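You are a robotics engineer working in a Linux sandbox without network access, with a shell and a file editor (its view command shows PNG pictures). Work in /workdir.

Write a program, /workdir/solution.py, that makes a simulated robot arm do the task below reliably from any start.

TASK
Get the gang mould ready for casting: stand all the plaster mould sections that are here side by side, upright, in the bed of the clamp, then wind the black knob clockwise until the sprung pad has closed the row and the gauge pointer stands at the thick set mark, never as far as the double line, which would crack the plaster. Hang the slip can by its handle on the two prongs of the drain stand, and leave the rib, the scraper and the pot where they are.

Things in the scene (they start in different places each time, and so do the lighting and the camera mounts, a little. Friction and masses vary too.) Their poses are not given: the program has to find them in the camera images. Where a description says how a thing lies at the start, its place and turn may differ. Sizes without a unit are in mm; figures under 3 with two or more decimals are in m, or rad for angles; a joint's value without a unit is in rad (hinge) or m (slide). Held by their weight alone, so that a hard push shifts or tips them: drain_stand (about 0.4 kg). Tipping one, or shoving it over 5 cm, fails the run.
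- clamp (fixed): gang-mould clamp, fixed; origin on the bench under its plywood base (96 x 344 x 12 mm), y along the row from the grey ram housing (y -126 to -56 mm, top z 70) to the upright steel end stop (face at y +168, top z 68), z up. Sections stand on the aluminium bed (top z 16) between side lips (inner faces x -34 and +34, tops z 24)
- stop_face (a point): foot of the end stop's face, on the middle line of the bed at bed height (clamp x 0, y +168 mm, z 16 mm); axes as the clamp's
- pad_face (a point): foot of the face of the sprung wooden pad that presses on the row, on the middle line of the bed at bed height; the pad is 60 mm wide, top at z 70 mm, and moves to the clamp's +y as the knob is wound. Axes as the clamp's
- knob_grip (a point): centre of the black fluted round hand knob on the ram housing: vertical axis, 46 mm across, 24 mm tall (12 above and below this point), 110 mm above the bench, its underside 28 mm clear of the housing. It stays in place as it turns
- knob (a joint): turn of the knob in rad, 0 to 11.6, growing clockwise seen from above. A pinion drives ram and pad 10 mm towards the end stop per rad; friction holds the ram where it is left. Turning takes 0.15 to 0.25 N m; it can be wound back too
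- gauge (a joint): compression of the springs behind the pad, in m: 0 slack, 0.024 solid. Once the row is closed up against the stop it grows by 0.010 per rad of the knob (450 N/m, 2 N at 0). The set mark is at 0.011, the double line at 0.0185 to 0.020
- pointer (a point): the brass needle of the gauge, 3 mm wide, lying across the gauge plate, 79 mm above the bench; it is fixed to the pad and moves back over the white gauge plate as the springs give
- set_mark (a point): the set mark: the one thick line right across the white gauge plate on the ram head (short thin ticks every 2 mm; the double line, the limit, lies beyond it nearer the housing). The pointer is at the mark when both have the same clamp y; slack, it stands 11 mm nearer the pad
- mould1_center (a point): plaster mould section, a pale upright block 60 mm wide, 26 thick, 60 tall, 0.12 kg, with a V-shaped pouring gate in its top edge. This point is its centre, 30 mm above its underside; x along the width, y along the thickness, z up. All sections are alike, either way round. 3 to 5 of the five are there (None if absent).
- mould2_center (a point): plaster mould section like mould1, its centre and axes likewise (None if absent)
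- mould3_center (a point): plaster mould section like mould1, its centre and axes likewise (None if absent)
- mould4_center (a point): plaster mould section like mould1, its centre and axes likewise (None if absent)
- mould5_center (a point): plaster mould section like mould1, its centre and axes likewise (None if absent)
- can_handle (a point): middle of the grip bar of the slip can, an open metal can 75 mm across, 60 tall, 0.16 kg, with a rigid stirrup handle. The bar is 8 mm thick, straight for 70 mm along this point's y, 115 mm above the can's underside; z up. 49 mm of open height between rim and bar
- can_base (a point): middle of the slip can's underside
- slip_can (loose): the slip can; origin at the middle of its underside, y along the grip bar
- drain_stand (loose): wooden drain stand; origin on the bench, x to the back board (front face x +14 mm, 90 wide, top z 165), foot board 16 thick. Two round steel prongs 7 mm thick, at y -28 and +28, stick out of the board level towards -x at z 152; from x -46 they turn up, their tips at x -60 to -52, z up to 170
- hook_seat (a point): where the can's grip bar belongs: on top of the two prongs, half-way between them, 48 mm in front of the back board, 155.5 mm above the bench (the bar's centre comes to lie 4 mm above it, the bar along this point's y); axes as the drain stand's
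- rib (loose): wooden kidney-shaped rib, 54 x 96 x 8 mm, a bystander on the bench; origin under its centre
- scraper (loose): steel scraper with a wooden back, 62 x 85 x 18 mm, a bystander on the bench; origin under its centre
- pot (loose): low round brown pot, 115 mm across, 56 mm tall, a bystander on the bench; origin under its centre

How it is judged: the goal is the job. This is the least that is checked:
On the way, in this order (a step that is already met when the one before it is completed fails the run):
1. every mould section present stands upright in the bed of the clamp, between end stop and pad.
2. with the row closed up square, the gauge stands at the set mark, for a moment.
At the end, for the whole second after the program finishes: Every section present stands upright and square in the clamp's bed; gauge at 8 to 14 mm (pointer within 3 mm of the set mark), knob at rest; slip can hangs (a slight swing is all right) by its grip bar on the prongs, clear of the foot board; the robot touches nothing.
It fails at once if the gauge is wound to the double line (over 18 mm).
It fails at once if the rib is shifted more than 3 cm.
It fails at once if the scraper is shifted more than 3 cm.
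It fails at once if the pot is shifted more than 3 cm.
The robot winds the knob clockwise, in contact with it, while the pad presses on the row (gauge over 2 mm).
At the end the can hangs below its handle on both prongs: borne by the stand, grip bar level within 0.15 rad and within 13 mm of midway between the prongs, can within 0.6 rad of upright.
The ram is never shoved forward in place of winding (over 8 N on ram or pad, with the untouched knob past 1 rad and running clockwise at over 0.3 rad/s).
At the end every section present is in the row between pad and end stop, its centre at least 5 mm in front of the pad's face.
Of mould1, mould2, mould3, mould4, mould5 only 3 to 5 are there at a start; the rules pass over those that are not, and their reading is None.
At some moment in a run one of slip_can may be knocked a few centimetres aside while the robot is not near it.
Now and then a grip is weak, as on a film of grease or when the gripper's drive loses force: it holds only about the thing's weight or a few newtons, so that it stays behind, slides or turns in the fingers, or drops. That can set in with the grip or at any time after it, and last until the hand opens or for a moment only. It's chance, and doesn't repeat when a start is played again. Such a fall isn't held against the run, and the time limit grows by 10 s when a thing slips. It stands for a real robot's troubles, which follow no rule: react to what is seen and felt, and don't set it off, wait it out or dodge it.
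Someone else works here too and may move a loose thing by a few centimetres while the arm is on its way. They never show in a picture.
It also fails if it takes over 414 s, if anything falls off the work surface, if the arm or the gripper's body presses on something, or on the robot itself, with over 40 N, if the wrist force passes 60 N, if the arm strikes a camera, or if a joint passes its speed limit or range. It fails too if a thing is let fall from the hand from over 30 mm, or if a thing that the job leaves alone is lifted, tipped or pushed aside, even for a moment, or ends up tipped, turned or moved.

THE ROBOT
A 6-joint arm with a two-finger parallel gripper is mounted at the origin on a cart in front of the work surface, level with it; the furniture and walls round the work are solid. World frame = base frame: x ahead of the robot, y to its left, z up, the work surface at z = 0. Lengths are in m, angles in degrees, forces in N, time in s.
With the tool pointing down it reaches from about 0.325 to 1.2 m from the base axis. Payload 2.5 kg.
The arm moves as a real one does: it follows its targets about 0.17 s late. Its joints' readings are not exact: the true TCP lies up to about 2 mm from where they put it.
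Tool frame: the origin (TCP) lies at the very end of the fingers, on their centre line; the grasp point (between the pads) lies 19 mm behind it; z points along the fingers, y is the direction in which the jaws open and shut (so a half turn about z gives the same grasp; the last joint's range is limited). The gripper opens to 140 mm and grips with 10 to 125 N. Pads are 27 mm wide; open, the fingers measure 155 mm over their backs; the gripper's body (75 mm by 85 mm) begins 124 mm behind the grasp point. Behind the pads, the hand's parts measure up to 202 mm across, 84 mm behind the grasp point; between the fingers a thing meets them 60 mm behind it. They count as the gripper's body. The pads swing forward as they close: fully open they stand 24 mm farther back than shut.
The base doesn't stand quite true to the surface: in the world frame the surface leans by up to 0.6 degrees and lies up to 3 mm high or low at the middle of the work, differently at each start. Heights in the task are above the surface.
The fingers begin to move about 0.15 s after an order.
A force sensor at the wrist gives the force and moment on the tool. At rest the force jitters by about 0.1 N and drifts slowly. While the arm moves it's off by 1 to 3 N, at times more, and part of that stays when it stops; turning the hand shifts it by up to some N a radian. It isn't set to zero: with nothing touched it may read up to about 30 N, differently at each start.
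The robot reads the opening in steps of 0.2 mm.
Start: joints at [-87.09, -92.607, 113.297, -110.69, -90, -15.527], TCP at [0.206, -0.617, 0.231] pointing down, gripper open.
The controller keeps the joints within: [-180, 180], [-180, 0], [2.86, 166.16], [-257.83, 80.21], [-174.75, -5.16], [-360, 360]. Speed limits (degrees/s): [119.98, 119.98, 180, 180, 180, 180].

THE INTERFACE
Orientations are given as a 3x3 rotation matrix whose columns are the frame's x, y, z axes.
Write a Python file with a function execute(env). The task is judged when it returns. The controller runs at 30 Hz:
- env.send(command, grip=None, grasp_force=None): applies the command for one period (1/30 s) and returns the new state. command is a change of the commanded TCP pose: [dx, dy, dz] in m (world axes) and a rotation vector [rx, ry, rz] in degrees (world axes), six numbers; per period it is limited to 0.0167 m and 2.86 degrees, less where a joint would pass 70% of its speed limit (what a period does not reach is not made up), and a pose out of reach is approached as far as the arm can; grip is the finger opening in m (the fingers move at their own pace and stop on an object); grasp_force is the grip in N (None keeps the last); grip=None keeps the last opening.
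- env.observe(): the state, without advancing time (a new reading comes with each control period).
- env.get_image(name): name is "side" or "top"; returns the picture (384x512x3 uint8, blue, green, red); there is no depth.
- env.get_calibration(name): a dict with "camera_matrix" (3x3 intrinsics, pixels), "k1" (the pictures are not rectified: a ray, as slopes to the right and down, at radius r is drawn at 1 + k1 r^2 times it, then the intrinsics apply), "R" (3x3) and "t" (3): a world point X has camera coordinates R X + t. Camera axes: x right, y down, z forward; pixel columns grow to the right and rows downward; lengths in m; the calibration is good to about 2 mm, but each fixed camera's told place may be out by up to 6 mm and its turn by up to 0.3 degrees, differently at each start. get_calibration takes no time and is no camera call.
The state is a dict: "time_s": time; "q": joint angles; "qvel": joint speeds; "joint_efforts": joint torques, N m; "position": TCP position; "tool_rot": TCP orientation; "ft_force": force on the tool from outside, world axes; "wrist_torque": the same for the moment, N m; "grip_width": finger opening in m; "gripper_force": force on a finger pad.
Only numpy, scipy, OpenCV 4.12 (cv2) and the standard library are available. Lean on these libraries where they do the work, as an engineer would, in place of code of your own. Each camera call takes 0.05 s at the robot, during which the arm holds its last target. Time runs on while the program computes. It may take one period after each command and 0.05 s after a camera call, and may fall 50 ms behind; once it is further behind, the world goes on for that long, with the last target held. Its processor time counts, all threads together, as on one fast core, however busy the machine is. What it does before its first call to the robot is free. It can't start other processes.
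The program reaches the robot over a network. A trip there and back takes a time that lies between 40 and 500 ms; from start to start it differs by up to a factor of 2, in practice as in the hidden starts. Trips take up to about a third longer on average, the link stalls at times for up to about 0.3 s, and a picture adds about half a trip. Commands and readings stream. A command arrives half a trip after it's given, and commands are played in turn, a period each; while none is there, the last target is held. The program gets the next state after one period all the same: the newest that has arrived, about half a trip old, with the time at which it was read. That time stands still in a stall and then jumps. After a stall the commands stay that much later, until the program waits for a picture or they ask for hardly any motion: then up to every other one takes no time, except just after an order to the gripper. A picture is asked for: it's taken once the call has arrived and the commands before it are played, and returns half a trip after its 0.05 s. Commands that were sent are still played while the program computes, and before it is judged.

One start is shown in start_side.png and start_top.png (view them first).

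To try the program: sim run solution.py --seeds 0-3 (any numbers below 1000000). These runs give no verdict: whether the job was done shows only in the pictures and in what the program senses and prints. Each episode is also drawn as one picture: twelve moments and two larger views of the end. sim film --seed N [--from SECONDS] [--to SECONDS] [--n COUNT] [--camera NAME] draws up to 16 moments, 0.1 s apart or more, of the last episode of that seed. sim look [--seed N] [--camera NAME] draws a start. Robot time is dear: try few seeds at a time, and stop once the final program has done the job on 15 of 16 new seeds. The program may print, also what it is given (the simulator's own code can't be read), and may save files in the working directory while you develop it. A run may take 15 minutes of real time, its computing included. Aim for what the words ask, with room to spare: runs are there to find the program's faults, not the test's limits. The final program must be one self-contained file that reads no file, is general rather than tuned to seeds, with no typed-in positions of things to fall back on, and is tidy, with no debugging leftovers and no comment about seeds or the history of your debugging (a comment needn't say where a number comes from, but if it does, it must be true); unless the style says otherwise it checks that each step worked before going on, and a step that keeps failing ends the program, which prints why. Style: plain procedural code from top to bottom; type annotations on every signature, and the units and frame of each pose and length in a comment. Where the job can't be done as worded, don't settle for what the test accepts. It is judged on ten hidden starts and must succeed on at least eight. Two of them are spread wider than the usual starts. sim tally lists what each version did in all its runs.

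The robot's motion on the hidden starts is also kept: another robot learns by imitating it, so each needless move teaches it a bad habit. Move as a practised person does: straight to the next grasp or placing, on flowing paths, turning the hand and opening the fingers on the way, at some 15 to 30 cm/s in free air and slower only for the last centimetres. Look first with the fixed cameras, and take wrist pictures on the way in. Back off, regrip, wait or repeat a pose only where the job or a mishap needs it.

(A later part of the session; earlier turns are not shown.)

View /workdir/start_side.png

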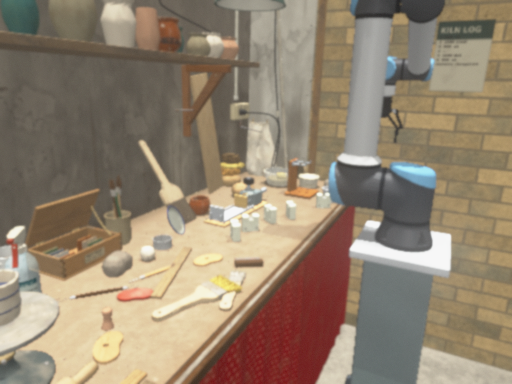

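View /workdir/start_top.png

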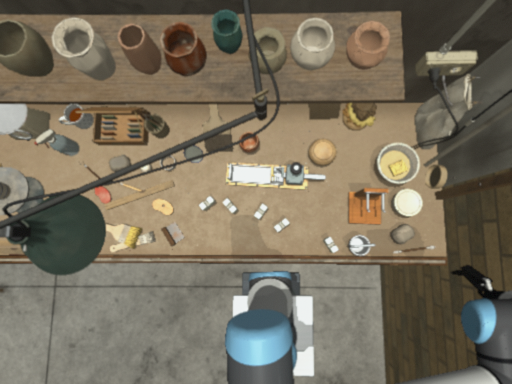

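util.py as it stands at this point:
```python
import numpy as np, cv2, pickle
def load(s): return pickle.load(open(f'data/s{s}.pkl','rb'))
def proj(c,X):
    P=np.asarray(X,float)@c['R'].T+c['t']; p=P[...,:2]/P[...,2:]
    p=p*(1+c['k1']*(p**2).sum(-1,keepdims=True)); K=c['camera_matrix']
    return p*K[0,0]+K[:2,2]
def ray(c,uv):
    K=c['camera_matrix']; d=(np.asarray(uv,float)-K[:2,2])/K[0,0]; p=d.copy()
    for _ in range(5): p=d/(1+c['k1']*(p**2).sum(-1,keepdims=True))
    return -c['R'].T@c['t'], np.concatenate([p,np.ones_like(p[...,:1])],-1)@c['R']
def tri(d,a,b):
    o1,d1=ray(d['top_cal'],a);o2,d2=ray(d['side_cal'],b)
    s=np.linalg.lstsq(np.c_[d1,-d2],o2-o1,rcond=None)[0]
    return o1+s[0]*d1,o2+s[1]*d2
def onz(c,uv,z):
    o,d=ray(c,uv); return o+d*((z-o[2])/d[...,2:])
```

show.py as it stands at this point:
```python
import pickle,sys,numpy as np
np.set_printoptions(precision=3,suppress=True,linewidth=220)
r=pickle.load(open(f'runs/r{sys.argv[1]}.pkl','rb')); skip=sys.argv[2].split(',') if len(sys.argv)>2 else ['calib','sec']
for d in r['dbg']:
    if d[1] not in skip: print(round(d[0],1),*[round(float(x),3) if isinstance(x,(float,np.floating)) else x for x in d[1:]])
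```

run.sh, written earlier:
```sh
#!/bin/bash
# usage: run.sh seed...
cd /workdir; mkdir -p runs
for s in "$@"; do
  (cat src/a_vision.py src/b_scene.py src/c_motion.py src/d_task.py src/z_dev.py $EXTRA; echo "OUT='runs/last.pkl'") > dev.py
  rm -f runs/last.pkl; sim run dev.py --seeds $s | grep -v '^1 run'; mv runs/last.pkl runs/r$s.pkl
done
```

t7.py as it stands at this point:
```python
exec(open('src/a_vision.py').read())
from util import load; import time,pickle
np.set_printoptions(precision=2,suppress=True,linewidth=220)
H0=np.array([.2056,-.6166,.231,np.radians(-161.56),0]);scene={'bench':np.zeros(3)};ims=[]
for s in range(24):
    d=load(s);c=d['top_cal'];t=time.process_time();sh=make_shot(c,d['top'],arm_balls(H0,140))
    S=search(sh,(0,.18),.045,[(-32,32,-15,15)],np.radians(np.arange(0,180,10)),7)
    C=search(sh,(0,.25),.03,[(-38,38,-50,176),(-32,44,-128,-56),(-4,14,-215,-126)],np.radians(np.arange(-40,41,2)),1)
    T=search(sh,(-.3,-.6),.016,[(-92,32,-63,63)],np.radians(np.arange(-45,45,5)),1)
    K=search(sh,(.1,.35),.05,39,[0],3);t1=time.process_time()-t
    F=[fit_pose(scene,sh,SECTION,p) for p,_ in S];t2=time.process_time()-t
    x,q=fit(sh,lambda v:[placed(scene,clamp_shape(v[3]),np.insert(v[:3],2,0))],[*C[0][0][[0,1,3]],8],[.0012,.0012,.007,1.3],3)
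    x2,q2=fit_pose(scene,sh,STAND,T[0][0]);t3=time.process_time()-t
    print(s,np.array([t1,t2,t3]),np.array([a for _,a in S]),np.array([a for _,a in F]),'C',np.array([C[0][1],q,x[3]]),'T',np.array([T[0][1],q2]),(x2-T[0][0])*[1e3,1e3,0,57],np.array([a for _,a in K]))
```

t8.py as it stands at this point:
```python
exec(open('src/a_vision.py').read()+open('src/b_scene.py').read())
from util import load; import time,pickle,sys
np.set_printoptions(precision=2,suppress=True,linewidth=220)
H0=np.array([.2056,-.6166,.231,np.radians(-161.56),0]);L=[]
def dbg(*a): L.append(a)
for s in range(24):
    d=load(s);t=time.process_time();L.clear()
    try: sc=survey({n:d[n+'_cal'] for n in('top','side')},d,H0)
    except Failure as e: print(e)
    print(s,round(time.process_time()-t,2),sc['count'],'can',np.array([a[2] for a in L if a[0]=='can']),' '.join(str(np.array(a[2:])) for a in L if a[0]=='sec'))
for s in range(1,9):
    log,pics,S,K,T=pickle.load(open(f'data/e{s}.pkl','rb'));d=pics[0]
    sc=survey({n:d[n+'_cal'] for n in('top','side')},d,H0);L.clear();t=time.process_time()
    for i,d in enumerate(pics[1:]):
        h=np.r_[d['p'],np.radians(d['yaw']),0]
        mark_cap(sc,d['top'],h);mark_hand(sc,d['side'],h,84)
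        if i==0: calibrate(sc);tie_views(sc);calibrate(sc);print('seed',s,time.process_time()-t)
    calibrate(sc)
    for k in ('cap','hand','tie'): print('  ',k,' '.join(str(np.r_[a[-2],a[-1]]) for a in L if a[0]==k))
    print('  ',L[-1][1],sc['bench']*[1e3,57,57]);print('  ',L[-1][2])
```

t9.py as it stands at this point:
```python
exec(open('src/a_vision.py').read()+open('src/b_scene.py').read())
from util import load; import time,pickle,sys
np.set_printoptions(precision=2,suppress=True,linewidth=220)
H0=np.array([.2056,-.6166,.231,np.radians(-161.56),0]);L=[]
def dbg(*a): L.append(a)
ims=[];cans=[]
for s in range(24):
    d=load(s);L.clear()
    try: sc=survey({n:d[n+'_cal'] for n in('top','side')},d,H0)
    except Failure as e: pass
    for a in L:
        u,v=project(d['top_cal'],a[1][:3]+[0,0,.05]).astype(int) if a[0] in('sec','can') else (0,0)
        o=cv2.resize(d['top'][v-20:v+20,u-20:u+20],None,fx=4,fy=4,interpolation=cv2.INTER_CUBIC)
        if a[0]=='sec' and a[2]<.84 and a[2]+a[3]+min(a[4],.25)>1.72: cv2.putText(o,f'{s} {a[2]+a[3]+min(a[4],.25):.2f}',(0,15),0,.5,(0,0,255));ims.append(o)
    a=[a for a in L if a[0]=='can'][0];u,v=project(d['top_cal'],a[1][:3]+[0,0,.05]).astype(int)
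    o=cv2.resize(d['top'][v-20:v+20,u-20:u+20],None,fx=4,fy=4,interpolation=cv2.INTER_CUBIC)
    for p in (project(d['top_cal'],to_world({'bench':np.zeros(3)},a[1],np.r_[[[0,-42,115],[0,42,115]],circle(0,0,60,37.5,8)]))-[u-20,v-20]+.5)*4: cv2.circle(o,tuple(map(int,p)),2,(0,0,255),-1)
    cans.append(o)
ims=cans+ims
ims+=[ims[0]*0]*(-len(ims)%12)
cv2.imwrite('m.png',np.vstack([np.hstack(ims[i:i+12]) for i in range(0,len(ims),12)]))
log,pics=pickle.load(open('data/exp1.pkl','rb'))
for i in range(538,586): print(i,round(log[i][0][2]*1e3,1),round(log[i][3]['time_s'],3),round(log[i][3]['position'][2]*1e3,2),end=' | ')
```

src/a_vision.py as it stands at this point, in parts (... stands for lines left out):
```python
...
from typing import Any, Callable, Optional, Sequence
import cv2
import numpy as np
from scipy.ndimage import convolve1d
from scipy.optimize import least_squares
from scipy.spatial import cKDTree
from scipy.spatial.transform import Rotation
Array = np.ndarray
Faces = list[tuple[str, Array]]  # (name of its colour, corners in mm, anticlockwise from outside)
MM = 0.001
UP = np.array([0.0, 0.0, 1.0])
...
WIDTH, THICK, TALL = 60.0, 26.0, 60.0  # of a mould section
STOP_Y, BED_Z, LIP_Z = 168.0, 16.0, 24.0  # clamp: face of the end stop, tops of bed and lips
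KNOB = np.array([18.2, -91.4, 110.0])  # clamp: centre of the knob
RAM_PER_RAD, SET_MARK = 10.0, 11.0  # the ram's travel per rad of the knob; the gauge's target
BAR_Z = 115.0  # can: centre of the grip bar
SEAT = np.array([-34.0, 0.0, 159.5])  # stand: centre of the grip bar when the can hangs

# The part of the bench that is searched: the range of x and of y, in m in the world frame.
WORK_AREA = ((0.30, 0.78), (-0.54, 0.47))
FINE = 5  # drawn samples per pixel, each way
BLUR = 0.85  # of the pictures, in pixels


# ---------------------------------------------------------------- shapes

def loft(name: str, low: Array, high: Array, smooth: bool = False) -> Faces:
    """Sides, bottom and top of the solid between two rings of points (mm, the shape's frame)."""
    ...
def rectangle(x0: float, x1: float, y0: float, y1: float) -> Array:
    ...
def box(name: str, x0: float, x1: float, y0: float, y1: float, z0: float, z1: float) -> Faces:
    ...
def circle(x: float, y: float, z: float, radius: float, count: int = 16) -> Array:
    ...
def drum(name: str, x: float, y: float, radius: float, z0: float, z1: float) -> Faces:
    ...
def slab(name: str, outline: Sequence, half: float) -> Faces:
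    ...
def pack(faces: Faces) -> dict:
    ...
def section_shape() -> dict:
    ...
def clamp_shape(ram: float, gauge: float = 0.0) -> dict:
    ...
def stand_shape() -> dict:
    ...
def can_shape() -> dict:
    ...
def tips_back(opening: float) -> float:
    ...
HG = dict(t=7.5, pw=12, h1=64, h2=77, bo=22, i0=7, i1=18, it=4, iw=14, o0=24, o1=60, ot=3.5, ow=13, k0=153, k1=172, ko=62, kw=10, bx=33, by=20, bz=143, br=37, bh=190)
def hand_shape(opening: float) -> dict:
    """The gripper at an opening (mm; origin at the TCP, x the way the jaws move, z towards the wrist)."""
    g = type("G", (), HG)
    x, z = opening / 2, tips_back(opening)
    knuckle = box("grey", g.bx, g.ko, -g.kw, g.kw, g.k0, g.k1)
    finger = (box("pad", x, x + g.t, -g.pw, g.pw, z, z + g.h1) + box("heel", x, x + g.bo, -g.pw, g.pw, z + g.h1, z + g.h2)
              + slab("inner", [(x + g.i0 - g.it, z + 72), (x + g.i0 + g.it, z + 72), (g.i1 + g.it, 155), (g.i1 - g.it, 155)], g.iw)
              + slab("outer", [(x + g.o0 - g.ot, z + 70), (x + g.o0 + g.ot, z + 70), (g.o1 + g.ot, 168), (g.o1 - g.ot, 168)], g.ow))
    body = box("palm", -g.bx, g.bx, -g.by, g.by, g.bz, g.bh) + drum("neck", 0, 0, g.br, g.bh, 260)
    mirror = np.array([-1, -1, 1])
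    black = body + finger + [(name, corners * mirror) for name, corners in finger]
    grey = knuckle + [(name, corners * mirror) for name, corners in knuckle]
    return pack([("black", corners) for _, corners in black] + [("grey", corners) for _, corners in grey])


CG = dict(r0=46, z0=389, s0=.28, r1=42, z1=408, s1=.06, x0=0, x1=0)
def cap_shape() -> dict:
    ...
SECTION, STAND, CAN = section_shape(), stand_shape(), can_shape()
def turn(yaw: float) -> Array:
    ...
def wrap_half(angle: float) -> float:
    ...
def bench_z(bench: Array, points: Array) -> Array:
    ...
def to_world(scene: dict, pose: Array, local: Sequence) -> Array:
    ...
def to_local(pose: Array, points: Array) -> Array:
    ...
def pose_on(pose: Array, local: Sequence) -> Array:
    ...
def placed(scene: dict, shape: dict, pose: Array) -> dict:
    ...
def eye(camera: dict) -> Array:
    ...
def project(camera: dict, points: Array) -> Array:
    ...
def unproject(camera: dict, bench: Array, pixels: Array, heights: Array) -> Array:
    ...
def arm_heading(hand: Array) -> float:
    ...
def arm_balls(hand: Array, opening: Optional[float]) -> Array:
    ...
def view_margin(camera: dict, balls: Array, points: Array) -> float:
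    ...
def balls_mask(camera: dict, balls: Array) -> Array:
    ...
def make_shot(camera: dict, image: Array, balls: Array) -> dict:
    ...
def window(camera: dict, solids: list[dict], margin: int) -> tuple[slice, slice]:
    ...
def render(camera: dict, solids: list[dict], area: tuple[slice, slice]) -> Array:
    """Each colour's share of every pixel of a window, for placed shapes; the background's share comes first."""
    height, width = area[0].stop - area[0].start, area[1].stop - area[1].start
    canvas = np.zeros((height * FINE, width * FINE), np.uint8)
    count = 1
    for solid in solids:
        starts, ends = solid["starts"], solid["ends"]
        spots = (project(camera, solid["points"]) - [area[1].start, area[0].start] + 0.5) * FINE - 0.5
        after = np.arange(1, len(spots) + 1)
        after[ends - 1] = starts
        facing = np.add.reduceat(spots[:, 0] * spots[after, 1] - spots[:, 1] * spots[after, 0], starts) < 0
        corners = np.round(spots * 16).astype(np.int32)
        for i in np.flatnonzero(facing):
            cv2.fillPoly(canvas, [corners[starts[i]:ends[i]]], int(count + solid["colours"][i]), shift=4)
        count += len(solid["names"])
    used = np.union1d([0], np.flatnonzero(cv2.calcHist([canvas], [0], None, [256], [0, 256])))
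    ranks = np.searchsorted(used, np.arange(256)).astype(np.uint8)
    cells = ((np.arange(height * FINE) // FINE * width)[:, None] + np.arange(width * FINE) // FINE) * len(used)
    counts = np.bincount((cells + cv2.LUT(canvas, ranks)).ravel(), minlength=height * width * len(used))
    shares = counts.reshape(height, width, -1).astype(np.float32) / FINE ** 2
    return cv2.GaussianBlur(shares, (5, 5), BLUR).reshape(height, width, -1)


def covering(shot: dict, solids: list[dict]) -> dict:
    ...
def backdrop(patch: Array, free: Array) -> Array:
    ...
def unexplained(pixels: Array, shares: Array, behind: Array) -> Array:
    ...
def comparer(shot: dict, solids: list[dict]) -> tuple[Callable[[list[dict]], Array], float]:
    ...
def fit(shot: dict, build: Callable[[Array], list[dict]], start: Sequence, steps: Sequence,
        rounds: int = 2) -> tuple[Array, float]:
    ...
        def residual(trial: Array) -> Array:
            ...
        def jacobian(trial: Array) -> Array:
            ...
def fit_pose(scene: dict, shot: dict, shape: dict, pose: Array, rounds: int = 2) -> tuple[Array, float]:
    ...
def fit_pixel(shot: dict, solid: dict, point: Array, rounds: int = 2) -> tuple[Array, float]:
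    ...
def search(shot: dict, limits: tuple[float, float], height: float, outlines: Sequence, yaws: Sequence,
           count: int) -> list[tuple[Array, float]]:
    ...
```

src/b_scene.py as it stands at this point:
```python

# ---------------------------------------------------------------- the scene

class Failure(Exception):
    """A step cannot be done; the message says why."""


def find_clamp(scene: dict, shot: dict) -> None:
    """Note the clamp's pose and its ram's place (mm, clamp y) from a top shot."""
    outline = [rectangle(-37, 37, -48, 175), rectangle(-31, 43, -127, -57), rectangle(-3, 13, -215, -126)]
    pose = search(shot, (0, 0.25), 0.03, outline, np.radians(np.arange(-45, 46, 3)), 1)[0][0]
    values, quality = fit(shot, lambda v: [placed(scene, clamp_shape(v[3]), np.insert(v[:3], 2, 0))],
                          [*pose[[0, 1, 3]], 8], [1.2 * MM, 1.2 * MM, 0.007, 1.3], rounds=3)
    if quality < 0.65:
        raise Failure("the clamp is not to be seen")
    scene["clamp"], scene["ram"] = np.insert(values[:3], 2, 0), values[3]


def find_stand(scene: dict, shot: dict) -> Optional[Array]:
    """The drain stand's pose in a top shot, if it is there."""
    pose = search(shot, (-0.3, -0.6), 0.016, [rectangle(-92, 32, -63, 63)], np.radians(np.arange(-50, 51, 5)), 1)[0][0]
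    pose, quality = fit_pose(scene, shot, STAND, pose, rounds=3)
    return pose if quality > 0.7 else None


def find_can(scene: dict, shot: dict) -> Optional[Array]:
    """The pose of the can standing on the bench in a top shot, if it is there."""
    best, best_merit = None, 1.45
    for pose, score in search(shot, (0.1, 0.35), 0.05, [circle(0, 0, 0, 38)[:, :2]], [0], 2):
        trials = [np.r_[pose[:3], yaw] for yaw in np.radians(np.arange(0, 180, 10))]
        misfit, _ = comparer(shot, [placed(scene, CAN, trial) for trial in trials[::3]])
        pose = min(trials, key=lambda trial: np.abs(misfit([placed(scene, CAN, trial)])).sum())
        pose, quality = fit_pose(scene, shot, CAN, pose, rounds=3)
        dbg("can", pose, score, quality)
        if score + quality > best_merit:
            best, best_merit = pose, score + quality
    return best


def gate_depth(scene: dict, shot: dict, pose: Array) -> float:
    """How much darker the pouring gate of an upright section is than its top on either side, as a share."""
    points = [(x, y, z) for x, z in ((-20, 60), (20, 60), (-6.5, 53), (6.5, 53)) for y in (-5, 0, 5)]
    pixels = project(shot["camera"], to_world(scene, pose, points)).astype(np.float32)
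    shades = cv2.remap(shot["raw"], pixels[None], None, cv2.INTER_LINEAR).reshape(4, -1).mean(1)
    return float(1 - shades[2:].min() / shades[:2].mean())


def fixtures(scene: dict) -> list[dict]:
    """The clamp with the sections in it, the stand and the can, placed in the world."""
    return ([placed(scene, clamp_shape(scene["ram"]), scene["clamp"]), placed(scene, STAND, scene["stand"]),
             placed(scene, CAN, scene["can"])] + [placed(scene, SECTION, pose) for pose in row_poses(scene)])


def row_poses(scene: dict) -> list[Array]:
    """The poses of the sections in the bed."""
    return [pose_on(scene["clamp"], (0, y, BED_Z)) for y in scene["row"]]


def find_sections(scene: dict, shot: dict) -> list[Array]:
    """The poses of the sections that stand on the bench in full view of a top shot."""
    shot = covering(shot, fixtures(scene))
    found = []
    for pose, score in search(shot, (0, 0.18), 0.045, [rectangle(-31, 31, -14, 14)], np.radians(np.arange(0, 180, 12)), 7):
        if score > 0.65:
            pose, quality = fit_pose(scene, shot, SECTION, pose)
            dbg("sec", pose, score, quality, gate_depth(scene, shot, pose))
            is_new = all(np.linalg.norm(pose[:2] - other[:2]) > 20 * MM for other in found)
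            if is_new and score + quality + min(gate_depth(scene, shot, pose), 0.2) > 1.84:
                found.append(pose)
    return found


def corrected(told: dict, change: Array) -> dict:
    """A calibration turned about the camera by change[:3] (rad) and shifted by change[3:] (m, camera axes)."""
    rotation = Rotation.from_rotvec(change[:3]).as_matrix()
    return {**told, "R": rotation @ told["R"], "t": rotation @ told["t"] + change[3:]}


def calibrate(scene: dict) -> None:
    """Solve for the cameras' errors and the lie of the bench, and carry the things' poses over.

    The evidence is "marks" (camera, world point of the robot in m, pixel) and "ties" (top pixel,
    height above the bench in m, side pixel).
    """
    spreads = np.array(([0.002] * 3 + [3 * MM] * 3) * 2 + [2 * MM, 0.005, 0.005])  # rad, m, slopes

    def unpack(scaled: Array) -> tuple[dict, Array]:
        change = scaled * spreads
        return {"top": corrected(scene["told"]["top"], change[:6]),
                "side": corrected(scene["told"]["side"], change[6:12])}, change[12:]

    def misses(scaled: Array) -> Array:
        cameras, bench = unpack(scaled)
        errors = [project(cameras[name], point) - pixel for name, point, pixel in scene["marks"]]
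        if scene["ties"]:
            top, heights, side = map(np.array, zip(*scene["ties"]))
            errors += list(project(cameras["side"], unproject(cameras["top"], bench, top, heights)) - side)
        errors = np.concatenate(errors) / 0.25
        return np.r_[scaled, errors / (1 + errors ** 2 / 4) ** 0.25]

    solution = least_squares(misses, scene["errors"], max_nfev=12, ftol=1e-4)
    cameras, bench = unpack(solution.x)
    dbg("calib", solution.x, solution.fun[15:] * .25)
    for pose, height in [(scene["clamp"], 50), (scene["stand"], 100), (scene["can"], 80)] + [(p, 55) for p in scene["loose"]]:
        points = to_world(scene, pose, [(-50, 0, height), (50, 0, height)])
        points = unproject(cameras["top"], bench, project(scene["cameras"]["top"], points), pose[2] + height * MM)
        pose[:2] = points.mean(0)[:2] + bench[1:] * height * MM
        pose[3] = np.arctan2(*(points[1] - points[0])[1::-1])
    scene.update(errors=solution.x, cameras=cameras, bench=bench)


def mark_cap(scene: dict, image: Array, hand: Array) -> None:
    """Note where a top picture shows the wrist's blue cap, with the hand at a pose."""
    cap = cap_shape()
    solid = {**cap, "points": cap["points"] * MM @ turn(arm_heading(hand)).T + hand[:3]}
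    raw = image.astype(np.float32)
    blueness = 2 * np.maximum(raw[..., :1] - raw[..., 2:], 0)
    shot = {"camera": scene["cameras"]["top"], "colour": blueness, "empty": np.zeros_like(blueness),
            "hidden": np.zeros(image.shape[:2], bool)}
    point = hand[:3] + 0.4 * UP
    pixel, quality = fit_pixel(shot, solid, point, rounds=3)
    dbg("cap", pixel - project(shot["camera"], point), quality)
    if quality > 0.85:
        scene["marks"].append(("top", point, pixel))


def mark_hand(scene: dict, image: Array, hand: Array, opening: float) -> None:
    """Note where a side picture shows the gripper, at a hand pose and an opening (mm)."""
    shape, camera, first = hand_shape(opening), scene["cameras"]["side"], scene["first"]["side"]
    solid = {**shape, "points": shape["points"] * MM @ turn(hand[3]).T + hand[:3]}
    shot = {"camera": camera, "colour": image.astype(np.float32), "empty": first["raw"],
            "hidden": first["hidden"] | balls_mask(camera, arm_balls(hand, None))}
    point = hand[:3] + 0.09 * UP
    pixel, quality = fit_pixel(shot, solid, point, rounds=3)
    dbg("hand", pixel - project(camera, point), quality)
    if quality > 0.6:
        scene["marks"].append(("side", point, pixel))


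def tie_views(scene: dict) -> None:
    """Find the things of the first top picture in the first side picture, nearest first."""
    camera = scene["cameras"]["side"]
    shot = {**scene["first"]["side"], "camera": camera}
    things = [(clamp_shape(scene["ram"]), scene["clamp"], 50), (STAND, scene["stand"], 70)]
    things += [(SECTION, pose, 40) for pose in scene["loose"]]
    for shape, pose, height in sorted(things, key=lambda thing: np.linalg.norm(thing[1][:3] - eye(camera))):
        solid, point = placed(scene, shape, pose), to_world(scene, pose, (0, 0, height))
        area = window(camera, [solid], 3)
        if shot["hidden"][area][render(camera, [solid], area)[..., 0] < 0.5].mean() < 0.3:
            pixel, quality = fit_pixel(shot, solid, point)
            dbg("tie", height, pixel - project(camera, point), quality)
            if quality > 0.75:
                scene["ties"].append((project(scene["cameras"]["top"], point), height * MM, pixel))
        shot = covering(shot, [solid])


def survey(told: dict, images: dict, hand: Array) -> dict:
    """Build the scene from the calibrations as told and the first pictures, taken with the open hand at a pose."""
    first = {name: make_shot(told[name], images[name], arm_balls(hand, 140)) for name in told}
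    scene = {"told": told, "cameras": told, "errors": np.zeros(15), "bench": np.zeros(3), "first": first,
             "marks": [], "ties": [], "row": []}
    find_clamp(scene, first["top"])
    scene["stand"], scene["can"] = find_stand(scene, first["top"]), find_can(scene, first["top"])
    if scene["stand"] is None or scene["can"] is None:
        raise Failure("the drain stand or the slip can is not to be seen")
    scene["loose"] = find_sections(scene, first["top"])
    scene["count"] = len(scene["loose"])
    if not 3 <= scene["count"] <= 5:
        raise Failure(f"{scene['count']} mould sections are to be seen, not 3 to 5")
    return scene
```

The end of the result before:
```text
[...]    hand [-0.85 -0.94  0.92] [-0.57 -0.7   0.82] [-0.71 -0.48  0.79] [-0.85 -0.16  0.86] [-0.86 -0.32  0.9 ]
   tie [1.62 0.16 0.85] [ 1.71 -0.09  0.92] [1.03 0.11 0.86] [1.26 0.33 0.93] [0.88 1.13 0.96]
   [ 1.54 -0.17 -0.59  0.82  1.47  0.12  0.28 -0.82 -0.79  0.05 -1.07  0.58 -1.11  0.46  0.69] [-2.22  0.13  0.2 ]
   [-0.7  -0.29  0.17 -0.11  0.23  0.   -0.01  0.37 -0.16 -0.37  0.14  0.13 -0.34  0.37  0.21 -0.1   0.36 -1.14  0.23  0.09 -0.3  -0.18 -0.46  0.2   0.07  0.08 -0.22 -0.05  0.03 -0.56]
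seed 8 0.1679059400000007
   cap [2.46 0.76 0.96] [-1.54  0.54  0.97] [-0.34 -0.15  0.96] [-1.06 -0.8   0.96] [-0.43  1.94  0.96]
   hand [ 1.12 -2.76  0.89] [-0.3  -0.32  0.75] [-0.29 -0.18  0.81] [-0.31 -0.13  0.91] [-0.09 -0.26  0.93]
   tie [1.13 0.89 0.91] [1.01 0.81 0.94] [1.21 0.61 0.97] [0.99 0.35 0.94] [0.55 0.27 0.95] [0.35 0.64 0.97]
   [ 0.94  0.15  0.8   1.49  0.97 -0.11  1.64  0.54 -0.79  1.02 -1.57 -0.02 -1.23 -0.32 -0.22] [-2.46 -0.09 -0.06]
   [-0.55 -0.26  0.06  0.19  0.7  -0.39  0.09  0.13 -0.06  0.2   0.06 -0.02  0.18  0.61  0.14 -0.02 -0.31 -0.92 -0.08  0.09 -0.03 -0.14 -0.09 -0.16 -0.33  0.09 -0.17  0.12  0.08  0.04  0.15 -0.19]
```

```bash
cd /workdir; cat > t10.py <<'E'
exec(open('src/a_vision.py').read()+open('src/b_scene.py').read())
from util import load; import time,pickle,sys
from multiprocessing import Pool
np.set_printoptions(precision=2,suppress=True,linewidth=220)
H0=np.array([.2056,-.6166,.231,np.radians(-161.56),0]);L=[]
def dbg(*a): L.append(a)
items=[]
for s in range(1,9):
    log,pics,S,K,T=pickle.load(open(f'data/e{s}.pkl','rb'));c=pics[0]['side_cal'];first=make_shot(c,pics[0]['side'],arm_balls(H0,140))
    for d in pics[1:-2]:
        h=np.r_[d['p'],np.radians(d['yaw']),0]
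        items.append((s,h,{"camera":c,"colour":d['side'].astype(np.float32),"empty":first['raw'],"hidden":first['hidden']|balls_mask(c,arm_balls(h,None))}))
def sol(h,c,v):
    m=hand_shape(84);return [{**m,'points':m['points']*MM@turn(h[3]).T+h[:3]+v@c['R'][:2]}]
keys=list(HG);V=np.zeros((len(items),2))
def one(a):
    i,G,v,blur=a;global BLUR;BLUR=blur;HG.update(G);s,h,sh=items[i];c=sh['camera']
    v,q=fit(sh,lambda v:sol(h,c,v),v,[.0013]*2,2)
    mis,var=comparer(sh,sol(h,c,v));r=mis(sol(h,c,v));J=[]
    for k in keys:
        HG[k]=G[k]+1.2;a=mis(sol(h,c,v));HG[k]=G[k]-1.2;b=mis(sol(h,c,v));HG[k]=G[k];J.append((a-b)/2.4)
    J=np.array(J).T;S=np.stack([mis(sol(h,c,v+e))-mis(sol(h,c,v-e)) for e in np.eye(2)*.0012],1)
    w=(1+(r/12)**2)**-.25;J*=w[:,None];S*=w[:,None];J-=S@np.linalg.lstsq(S,J,rcond=None)[0]
    return v,q,J.T@J,J.T@(r*w),np.mean(np.sqrt(1+(r/12)**2))
with Pool(4) as p:
  for it in range(14):
    r=p.map(one,[(i,dict(HG),V[i],BLUR) for i in range(len(items))]);V=np.array([a[0] for a in r])
    A=sum(a[2] for a in r);b=sum(a[3] for a in r);dx=-np.linalg.solve(A+np.eye(len(keys))*A.trace()*2e-4,b)*1.5
    for k,x in zip(keys,dx):HG[k]=round(float(HG[k]+np.clip(x,-2,2)),1)
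    print(np.mean([a[1] for a in r]).round(3),V.mean(0)*1e3)
  print(HG)
  for bl in (.7,.8,.9,1.,1.1): print(bl,np.mean([a[4] for a in p.map(one,[(i,dict(HG),V[i],bl) for i in range(len(items))])]))
for s in range(1,9): print(s,(V[[i for i,a in enumerate(items) if a[0]==s]]*1e3).T.tolist().__repr__()[:0],V[[i for i,a in enumerate(items) if a[0]==s]].T.ravel()*1e3)
import re
s=open('src/a_vision.py').read();open('src/a_vision.py','w').write(re.sub(r'HG = .*','HG = '+repr(HG),s,1))
E
export OMP_NUM_THREADS=1 OPENBLAS_NUM_THREADS=1; python3 t10.py
cat > t11.py <<'E'
exec(open('src/a_vision.py').read()+open('src/b_scene.py').read())
import pickle
np.set_printoptions(precision=2,suppress=True,linewidth=220)
H0=np.array([.2056,-.6166,.231,np.radians(-161.56),0]);L=[]
def dbg(*a): L.append(a)
for s in range(9):
    pics=pickle.load(open(f'data/e{s}.pkl' if s else 'data/exp1.pkl','rb'))[1];d=pics[0]
    sc=survey({n:d[n+'_cal'] for n in('top','side')},d,H0);L.clear()
    for i,d in enumerate(pics[1:7]):
        h=np.r_[d['p'],np.radians(d['yaw']),0]
        if s==0: mark_cap(sc,d['top'],h)
        mark_hand(sc,d['side'],h,84)
        if i==0: calibrate(sc);tie_views(sc);calibrate(sc)
    calibrate(sc);print(s,sc['bench']*[1e3,57,57],bench_z(sc['bench'],np.array([.37,0]))*1e3,L[-1][1])
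    if s==0: print(L[-1][2])
E
python3 t11.py
```

```text
0.844 [-0.47 -3.93]
0.862 [-0.49 -3.49]
0.873 [-0.5  -3.42]
0.882 [-0.51 -3.24]
0.887 [-0.53 -3.03]
0.891 [-0.54 -3.03]
0.893 [-0.55 -2.98]
0.893 [-0.54 -2.94]
0.894 [-0.55 -2.93]
0.893 [-0.55 -2.9 ]
0.894 [-0.56 -2.89]
0.893 [-0.56 -2.88]
0.893 [-0.56 -2.91]
0.893 [-0.56 -2.93]
{'t': 7.8, 'pw': 11.1, 'h1': 65.7, 'h2': 74.6, 'bo': 17.0, 'i0': 7.3, 'i1': 17.2, 'it': 4.6, 'iw': 12.3, 'o0': 24.5, 'o1': 56.9, 'ot': 4.6, 'ow': 11.0, 'k0': 154.2, 'k1': 171.5, 'ko': 59.6, 'kw': 2.3, 'bx': 35.9, 'by': 6.4, 'bz': 141.3, 'br': 35.8, 'bh': 197.2}
0.7 1.386881451838279
0.8 1.3501012451979881
0.9 1.3282583034580255
1.0 1.3133554112580852
1.1 1.3081762744171246
1  [ 2.32  2.85  2.26  2.09 -3.47 -1.65 -2.68 -2.46]
2  [-8.23 -8.84 -6.76 -6.72 -7.29  4.5   3.75  3.94  3.58  2.6 ]
3  [  1.16   1.58   1.41   0.81   0.91 -11.49  -9.39  -8.6   -9.43  -8.57]
4  [-2.71 -2.11 -1.54 -1.56  3.81  3.58  4.14  3.17]
5  [-0.69  0.06  0.49  0.64 -1.42 -1.57 -3.25 -3.11]
6  [ 2.83  1.52  1.72  1.42  0.23 -4.77 -6.38 -5.11 -4.6  -4.96]
7  [-3.45 -3.79 -2.68 -4.02 -2.43 -3.67]
8  [  4.28   4.65   4.61 -10.75  -8.07  -7.78]
0 [-2.13 -0.08  0.29] -1.936629877174513 [ 0.06 -0.09  0.32 -0.82 -0.86 -0.33 -1.38 -0.74 -0.2   0.46  0.99 -0.37 -1.06 -0.29  1.01]
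[ 0.08  0.06  0.05  0.07 -0.05  0.06  0.1   0.   -0.05  0.06 -0.05  0.05 -0.05  0.06 -0.24 -0.28  0.02 -0.   -0.07  0.23  0.16 -0.14  0.01 -0.05 -0.28 -0.01  0.23  0.03  0.04  0.01  0.28 -0.22]
1 [-0.2  -0.05 -0.01] -0.08212726596548449 [-0.04  0.   -0.18  0.02  0.05 -0.04  0.79  0.37 -0.38  0.36 -0.22 -0.13 -0.1  -0.18 -0.02]
2 [-2.28  0.07  0.39] -2.4323380420536753 [ 0.78  0.16  0.07  0.14 -0.8  -0.1  -1.07 -1.41  0.38 -1.12  0.21  0.12 -1.14  0.24  1.36]
3 [-5.12  0.35  0.03] -5.913646538573936 [ 0.25  1.2  -0.76  1.29 -0.26  0.07  1.76  0.37  0.07 -0.02 -1.41 -0.6  -2.56  1.22  0.1 ]
4 [ 0.51 -0.11 -0.05] 0.754009144920697 [-0.86  0.29  0.73  0.23  0.92 -0.09 -0.62 -1.18 -0.73  0.46  0.6   0.62  0.26 -0.37 -0.17]
5 [-3.46  0.1   0.29] -3.6871766267981485 [-0.01  0.6   0.76  0.59  0.06 -0.51 -0.04 -0.78 -0.22  0.79 -0.85  0.38 -1.73  0.36  1.02]
6 [-1.25  0.08  0.09] -1.436307820947245 [ 0.03  0.45 -0.87  0.41 -0.03  0.15  0.78  0.78  0.46 -0.3  -0.84 -0.66 -0.62  0.29  0.3 ]
7 [-1.59  0.09  0.25] -1.792778937365897 [ 0.27  0.11 -0.13  0.09 -0.26 -0.25  0.43 -0.89 -0.19 -0.29 -0.74  0.34 -0.79  0.31  0.88]
8 [-2.44 -0.11 -0.02] -2.1907616525518794 [-0.01  0.6   0.39  0.58  0.06 -0.11  1.94  0.42 -0.88  1.08 -1.06 -0.24 -1.22 -0.39 -0.08]
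/workdir/t10.py:35: DeprecationWarning: 'count' is passed as positional argument
  s=open('src/a_vision.py').read();open('src/a_vision.py','w').write(re.sub(r'HG = .*','HG = '+repr(HG),s,1))
```

```bash
cd /workdir; cat > t12.py <<'E'
exec(open('t10.py').read().split("keys=list")[0])
def one(a):
    global BLUR
    g,BLUR=a;Q=[];V=[];Q2=[]
    G=lambda im:(255*(im/255)**g).astype(np.float32)
    for s,h,sh in items[::2]:
        sh={**sh,'colour':G(sh['colour']),'empty':G(sh['empty'])};c=sh['camera']
        v,q=fit(sh,lambda v:sol(h,c,v),[0,-.003],[.0013]*2,4);Q.append(q);V.append(v)
    for s in range(10):
        d=load(s);c=d['top_cal'];sh=make_shot(c,G(d['top']*1.),arm_balls(H0,140))
        for p,_ in search(make_shot(c,d['top'],arm_balls(H0,140)), (0, 0.18), 0.045, [rectangle(-31, 31, -14, 14)], np.radians(np.arange(0, 180, 12)), 3):
            Q2.append(fit_pose({'bench':np.zeros(3)},sh,SECTION,p)[1])
    return a,np.mean(Q).round(4),np.mean(V,0)*1e3,np.mean(Q2).round(4)
with Pool(4) as p:
    for r in p.map(one,[(g,b) for g in (.8,1,1.4,2.2) for b in (.7,.85,1.,1.15)]): print(r)
ims=[]
for s,h,sh in items[:24:2]:
    c=sh['camera'];v,q=fit(sh,lambda v:sol(h,c,v),[0,-.003],[.0013]*2,4);m=sol(h,c,v);a=window(c,m,4);r=render(c,m,a)
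    o=np.hstack([sh['colour'][a],r[...,:1]*sh['empty'][a]+r[...,1:2]*33+r[...,2:].sum(-1,keepdims=True)*150]);o=cv2.copyMakeBorder(o,0,50,0,90,0)[:90,:100]
    ims.append(cv2.resize(o,None,fx=5,fy=5,interpolation=cv2.INTER_NEAREST))
cv2.imwrite('m.png',np.vstack([np.hstack(ims[i:i+4]) for i in (0,4,8)]))
E
export OMP_NUM_THREADS=1 OPENBLAS_NUM_THREADS=1; python3 t12.py 2>&1
```

View /workdir/m.png

```text
[ WARN:0@7.550] global loadsave.cpp:1063 imwrite_ Unsupported depth image for selected encoder is fallbacked to CV_8U.
((0.8, 0.7), np.float64(0.8637), array([-0.59, -2.97]), np.float64(0.9758))
((0.8, 0.85), np.float64(0.8852), array([-0.57, -3.1 ]), np.float64(0.9704))
((0.8, 1.0), np.float64(0.8973), array([-0.55, -3.01]), np.float64(0.9621))
((0.8, 1.15), np.float64(0.9028), array([-0.55, -3.02]), np.float64(0.9534))
((1, 0.7), np.float64(0.8667), array([-0.57, -2.7 ]), np.float64(0.9778))
((1, 0.85), np.float64(0.8878), array([-0.57, -2.74]), np.float64(0.9725))
((1, 1.0), np.float64(0.9006), array([-0.57, -2.66]), np.float64(0.9645))
((1, 1.15), np.float64(0.9058), array([-0.58, -2.85]), np.float64(0.9558))
((1.4, 0.7), np.float64(0.8659), array([-0.65, -2.3 ]), np.float64(0.9799))
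((1.4, 0.85), np.float64(0.8874), array([-0.67, -2.23]), np.float64(0.9747))
((1.4, 1.0), np.float64(0.9003), array([-0.66, -2.18]), np.float64(0.9665))
((1.4, 1.15), np.float64(0.9062), array([-0.66, -2.22]), np.float64(0.958))
((2.2, 0.7), np.float64(0.839), array([-0.8 , -1.21]), np.float64(0.9764))
((2.2, 0.85), np.float64(0.8645), array([-0.78, -1.17]), np.float64(0.9708))
((2.2, 1.0), np.float64(0.8787), array([-0.8 , -1.21]), np.float64(0.9627))
((2.2, 1.15), np.float64(0.8851), array([-0.78, -1.2 ]), np.float64(0.9542))
```

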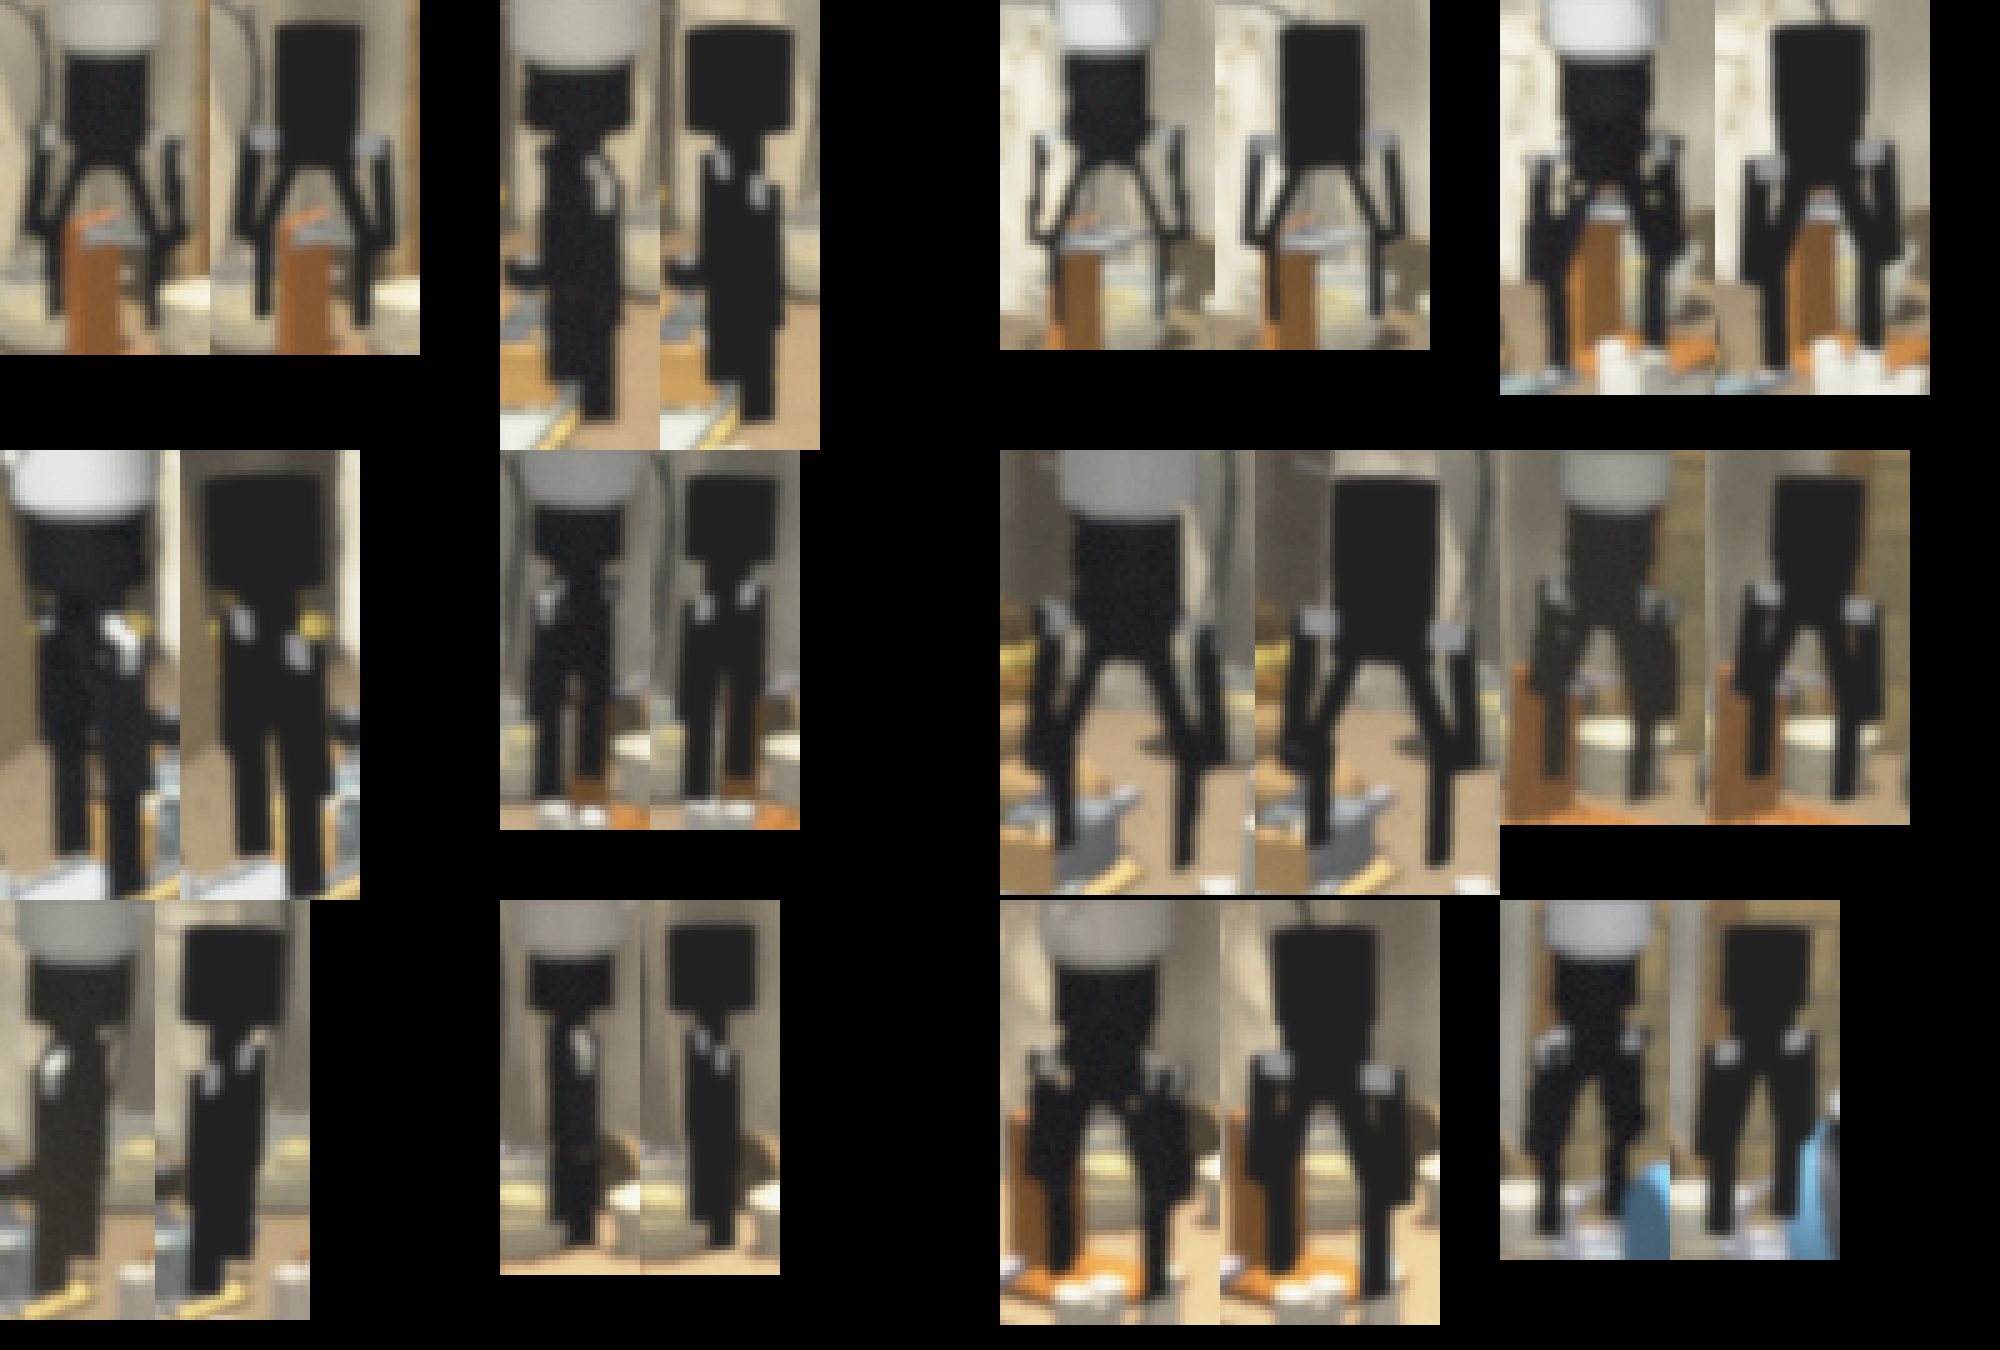

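```bash
cd /workdir; python3 - <<'E'
s=open('src/a_vision.py').read()
s=s.replace("BLUR = 0.85  # of the pictures, in pixels",'BLUR = {"top": 0.7, "side": 1.1}  # of the pictures, in pixels').replace("cv2.GaussianBlur(shares, (5, 5), BLUR)",'cv2.GaussianBlur(shares, (7, 7), camera["blur"])')
s=s.replace("""    return pack([("black", corners) for _, corners in black] + [("grey", corners) for _, corners in grey])""","""    return pack([("black", corners + 3 * UP) for _, corners in black] + [("grey", corners + 3 * UP) for _, corners in grey])""")
open('src/a_vision.py','w').write(s)
s=open('src/b_scene.py').read()
s=s.replace("    first = {name: make_shot","""    told = {name: {**told[name], "blur": BLUR[name]} for name in told}
    first = {name: make_shot""")
open('src/b_scene.py','w').write(s)
s=open('t10.py').read()
s=s.replace("c=pics[0]['side_cal'];","c={**pics[0]['side_cal'],'blur':1.1};").replace("  for bl in","  if 0:\n   for bl in").replace("range(14)","range(8)")
open('t10.py','w').write(s)
E
export OMP_NUM_THREADS=1 OPENBLAS_NUM_THREADS=1; python3 t10.py 2>/dev/null| tail -11; python3 t11.py | cut -c1-80; ./run.sh 7; python3 show.py 7
```

```text
0.91 [-0.58  0.04]
0.91 [-0.58  0.04]
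{'t': 7.6, 'pw': 11.1, 'h1': 65.8, 'h2': 74.4, 'bo': 16.8, 'i0': 6.9, 'i1': 17.3, 'it': 4.6, 'iw': 11.7, 'o0': 24.5, 'o1': 56.9, 'ot': 4.6, 'ow': 10.8, 'k0': 154.3, 'k1': 170.2, 'ko': 58.4, 'kw': 1.8, 'bx': 35.9, 'by': 5.9, 'bz': 141.4, 'br': 35.7, 'bh': 197.1}
1  [ 2.17  2.83  2.28  2.18 -0.39  1.47  0.59  0.44]
2  [-8.19 -8.74 -6.61 -6.75 -7.17  7.29  6.71  6.79  6.46  5.63]
3  [ 1.07  1.42  1.4   0.79  0.83 -8.76 -6.5  -5.57 -6.6  -5.67]
4  [-2.79 -2.25 -1.57 -1.72  6.58  6.85  7.08  5.95]
5  [-0.57  0.25  0.29  0.54  1.86  1.55 -0.36 -0.65]
6  [ 2.51  1.57  1.86  1.45  0.22 -1.35 -3.39 -1.92 -1.76 -2.12]
7  [-3.58 -3.84 -2.78 -1.24  0.61 -0.78]
8  [ 4.39  4.8   4.64 -7.91 -5.15 -4.58]
0 [ 0.19 -0.07  0.28] 0.3571101413716245 [-0.07 -0.18  0.3  -0.76 -0.9  -0.17 -1
[ 0.07  0.07  0.04  0.11 -0.13  0.09  0.09 -0.08 -0.03  0.06 -0.04  0.05 -0.03  
1 [ 1.75 -0.05 -0.05] 1.8790805967596287 [-0.2  -0.3  -0.65 -0.31  0.21  0.17  0
2 [-0.52 -0.    0.4 ] -0.5222935823908311 [ 0.68 -0.08 -0.32 -0.12 -0.74  0.19 -
3 [-3.4   0.33 -0.1 ] -4.15915740948272 [ 0.06  0.95 -1.21  1.07 -0.07  0.26  1.
4 [ 2.49 -0.11 -0.11] 2.733083863166458 [-0.99 -0.06  0.74 -0.14  1.06  0.07 -1.
5 [-1.83  0.09  0.34] -2.0339102200327823 [-0.15  0.37  1.    0.32  0.19 -0.36 -
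6 [0.4  0.03 0.08] 0.3358542957927598 [-0.1   0.14 -1.17  0.12  0.11  0.3   0.5 
7 [-0.27  0.13  0.24] -0.5624679272649565 [ 0.18 -0.16 -0.2  -0.18 -0.17 -0.23  
8 [-0.39 -0.11 -0.05] -0.1381059463757566 [-0.17  0.27  0.23  0.25  0.24  0.11  
seed 7: ran (27.27 s, 0.89 s of it while the program computed)
  peaks (forces smoothed over 0.04 s; joint_speed as a share of its limit): {'wrist_N': 29.33, 'joint_speed': 0.53}; upsets: ['slip_can knocked at 10.9 s']
  printed:
    Stopped: the hand ran into something on its way.
seed 7 drawn, picture: /workdir/pics/film_37_7.png
0 can [ 0.35  -0.303  0.     2.939] 0.922 0.912
0 can [ 0.575  0.001  0.    -0.034] 0.804 0.627
4.1 cap [0.165 0.73 ] 0.989
4.1 hand [-0.947 -0.186] 0.917
4.1 tie 40 [ 0.974 -0.151] 0.879
4.1 tie 50 [ 1.256 -0.403] 0.919
4.1 tie 40 [ 0.358 -0.021] 0.88
4.1 tie 40 [0.92  0.187] 0.933
4.1 tie 70 [0.487 0.77 ] 0.957
5.7 again [-0.009  0.025] -0.276
5.7 again [0.022 1.308] 2.057
5.7 again [ 0.039 -0.023] -0.17
5.7 grasp [ 0.457 -0.085  0.028 -3.228  0.   ] 84.0 25.219
7.7 held 59.54
7.7 carry 3 0.118
12.4 cap [ 0.335 -0.079] 0.983
12.4 hand [-0.366  0.042] 0.849
14.0 again [-0.06   0.297] -0.411
14.0 again [ 0.329 -0.595] -1.522
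14.0 grasp [ 0.4    0.275  0.03  -2.779  0.   ] 84.0 71.641
15.8 held 59.54
15.8 carry 3 0.066
20.0 cap [-0.99   0.361] 0.989
20.6 again [-0.133  0.102] 0.087
20.6 grasp [ 0.467  0.033  0.029 -1.122  0.   ] 84.0 23.924
22.7 held 59.54
22.7 carry 3 0.066
25.4 brake 25.417 [-10.65   -3.944  26.462] 59.311
```

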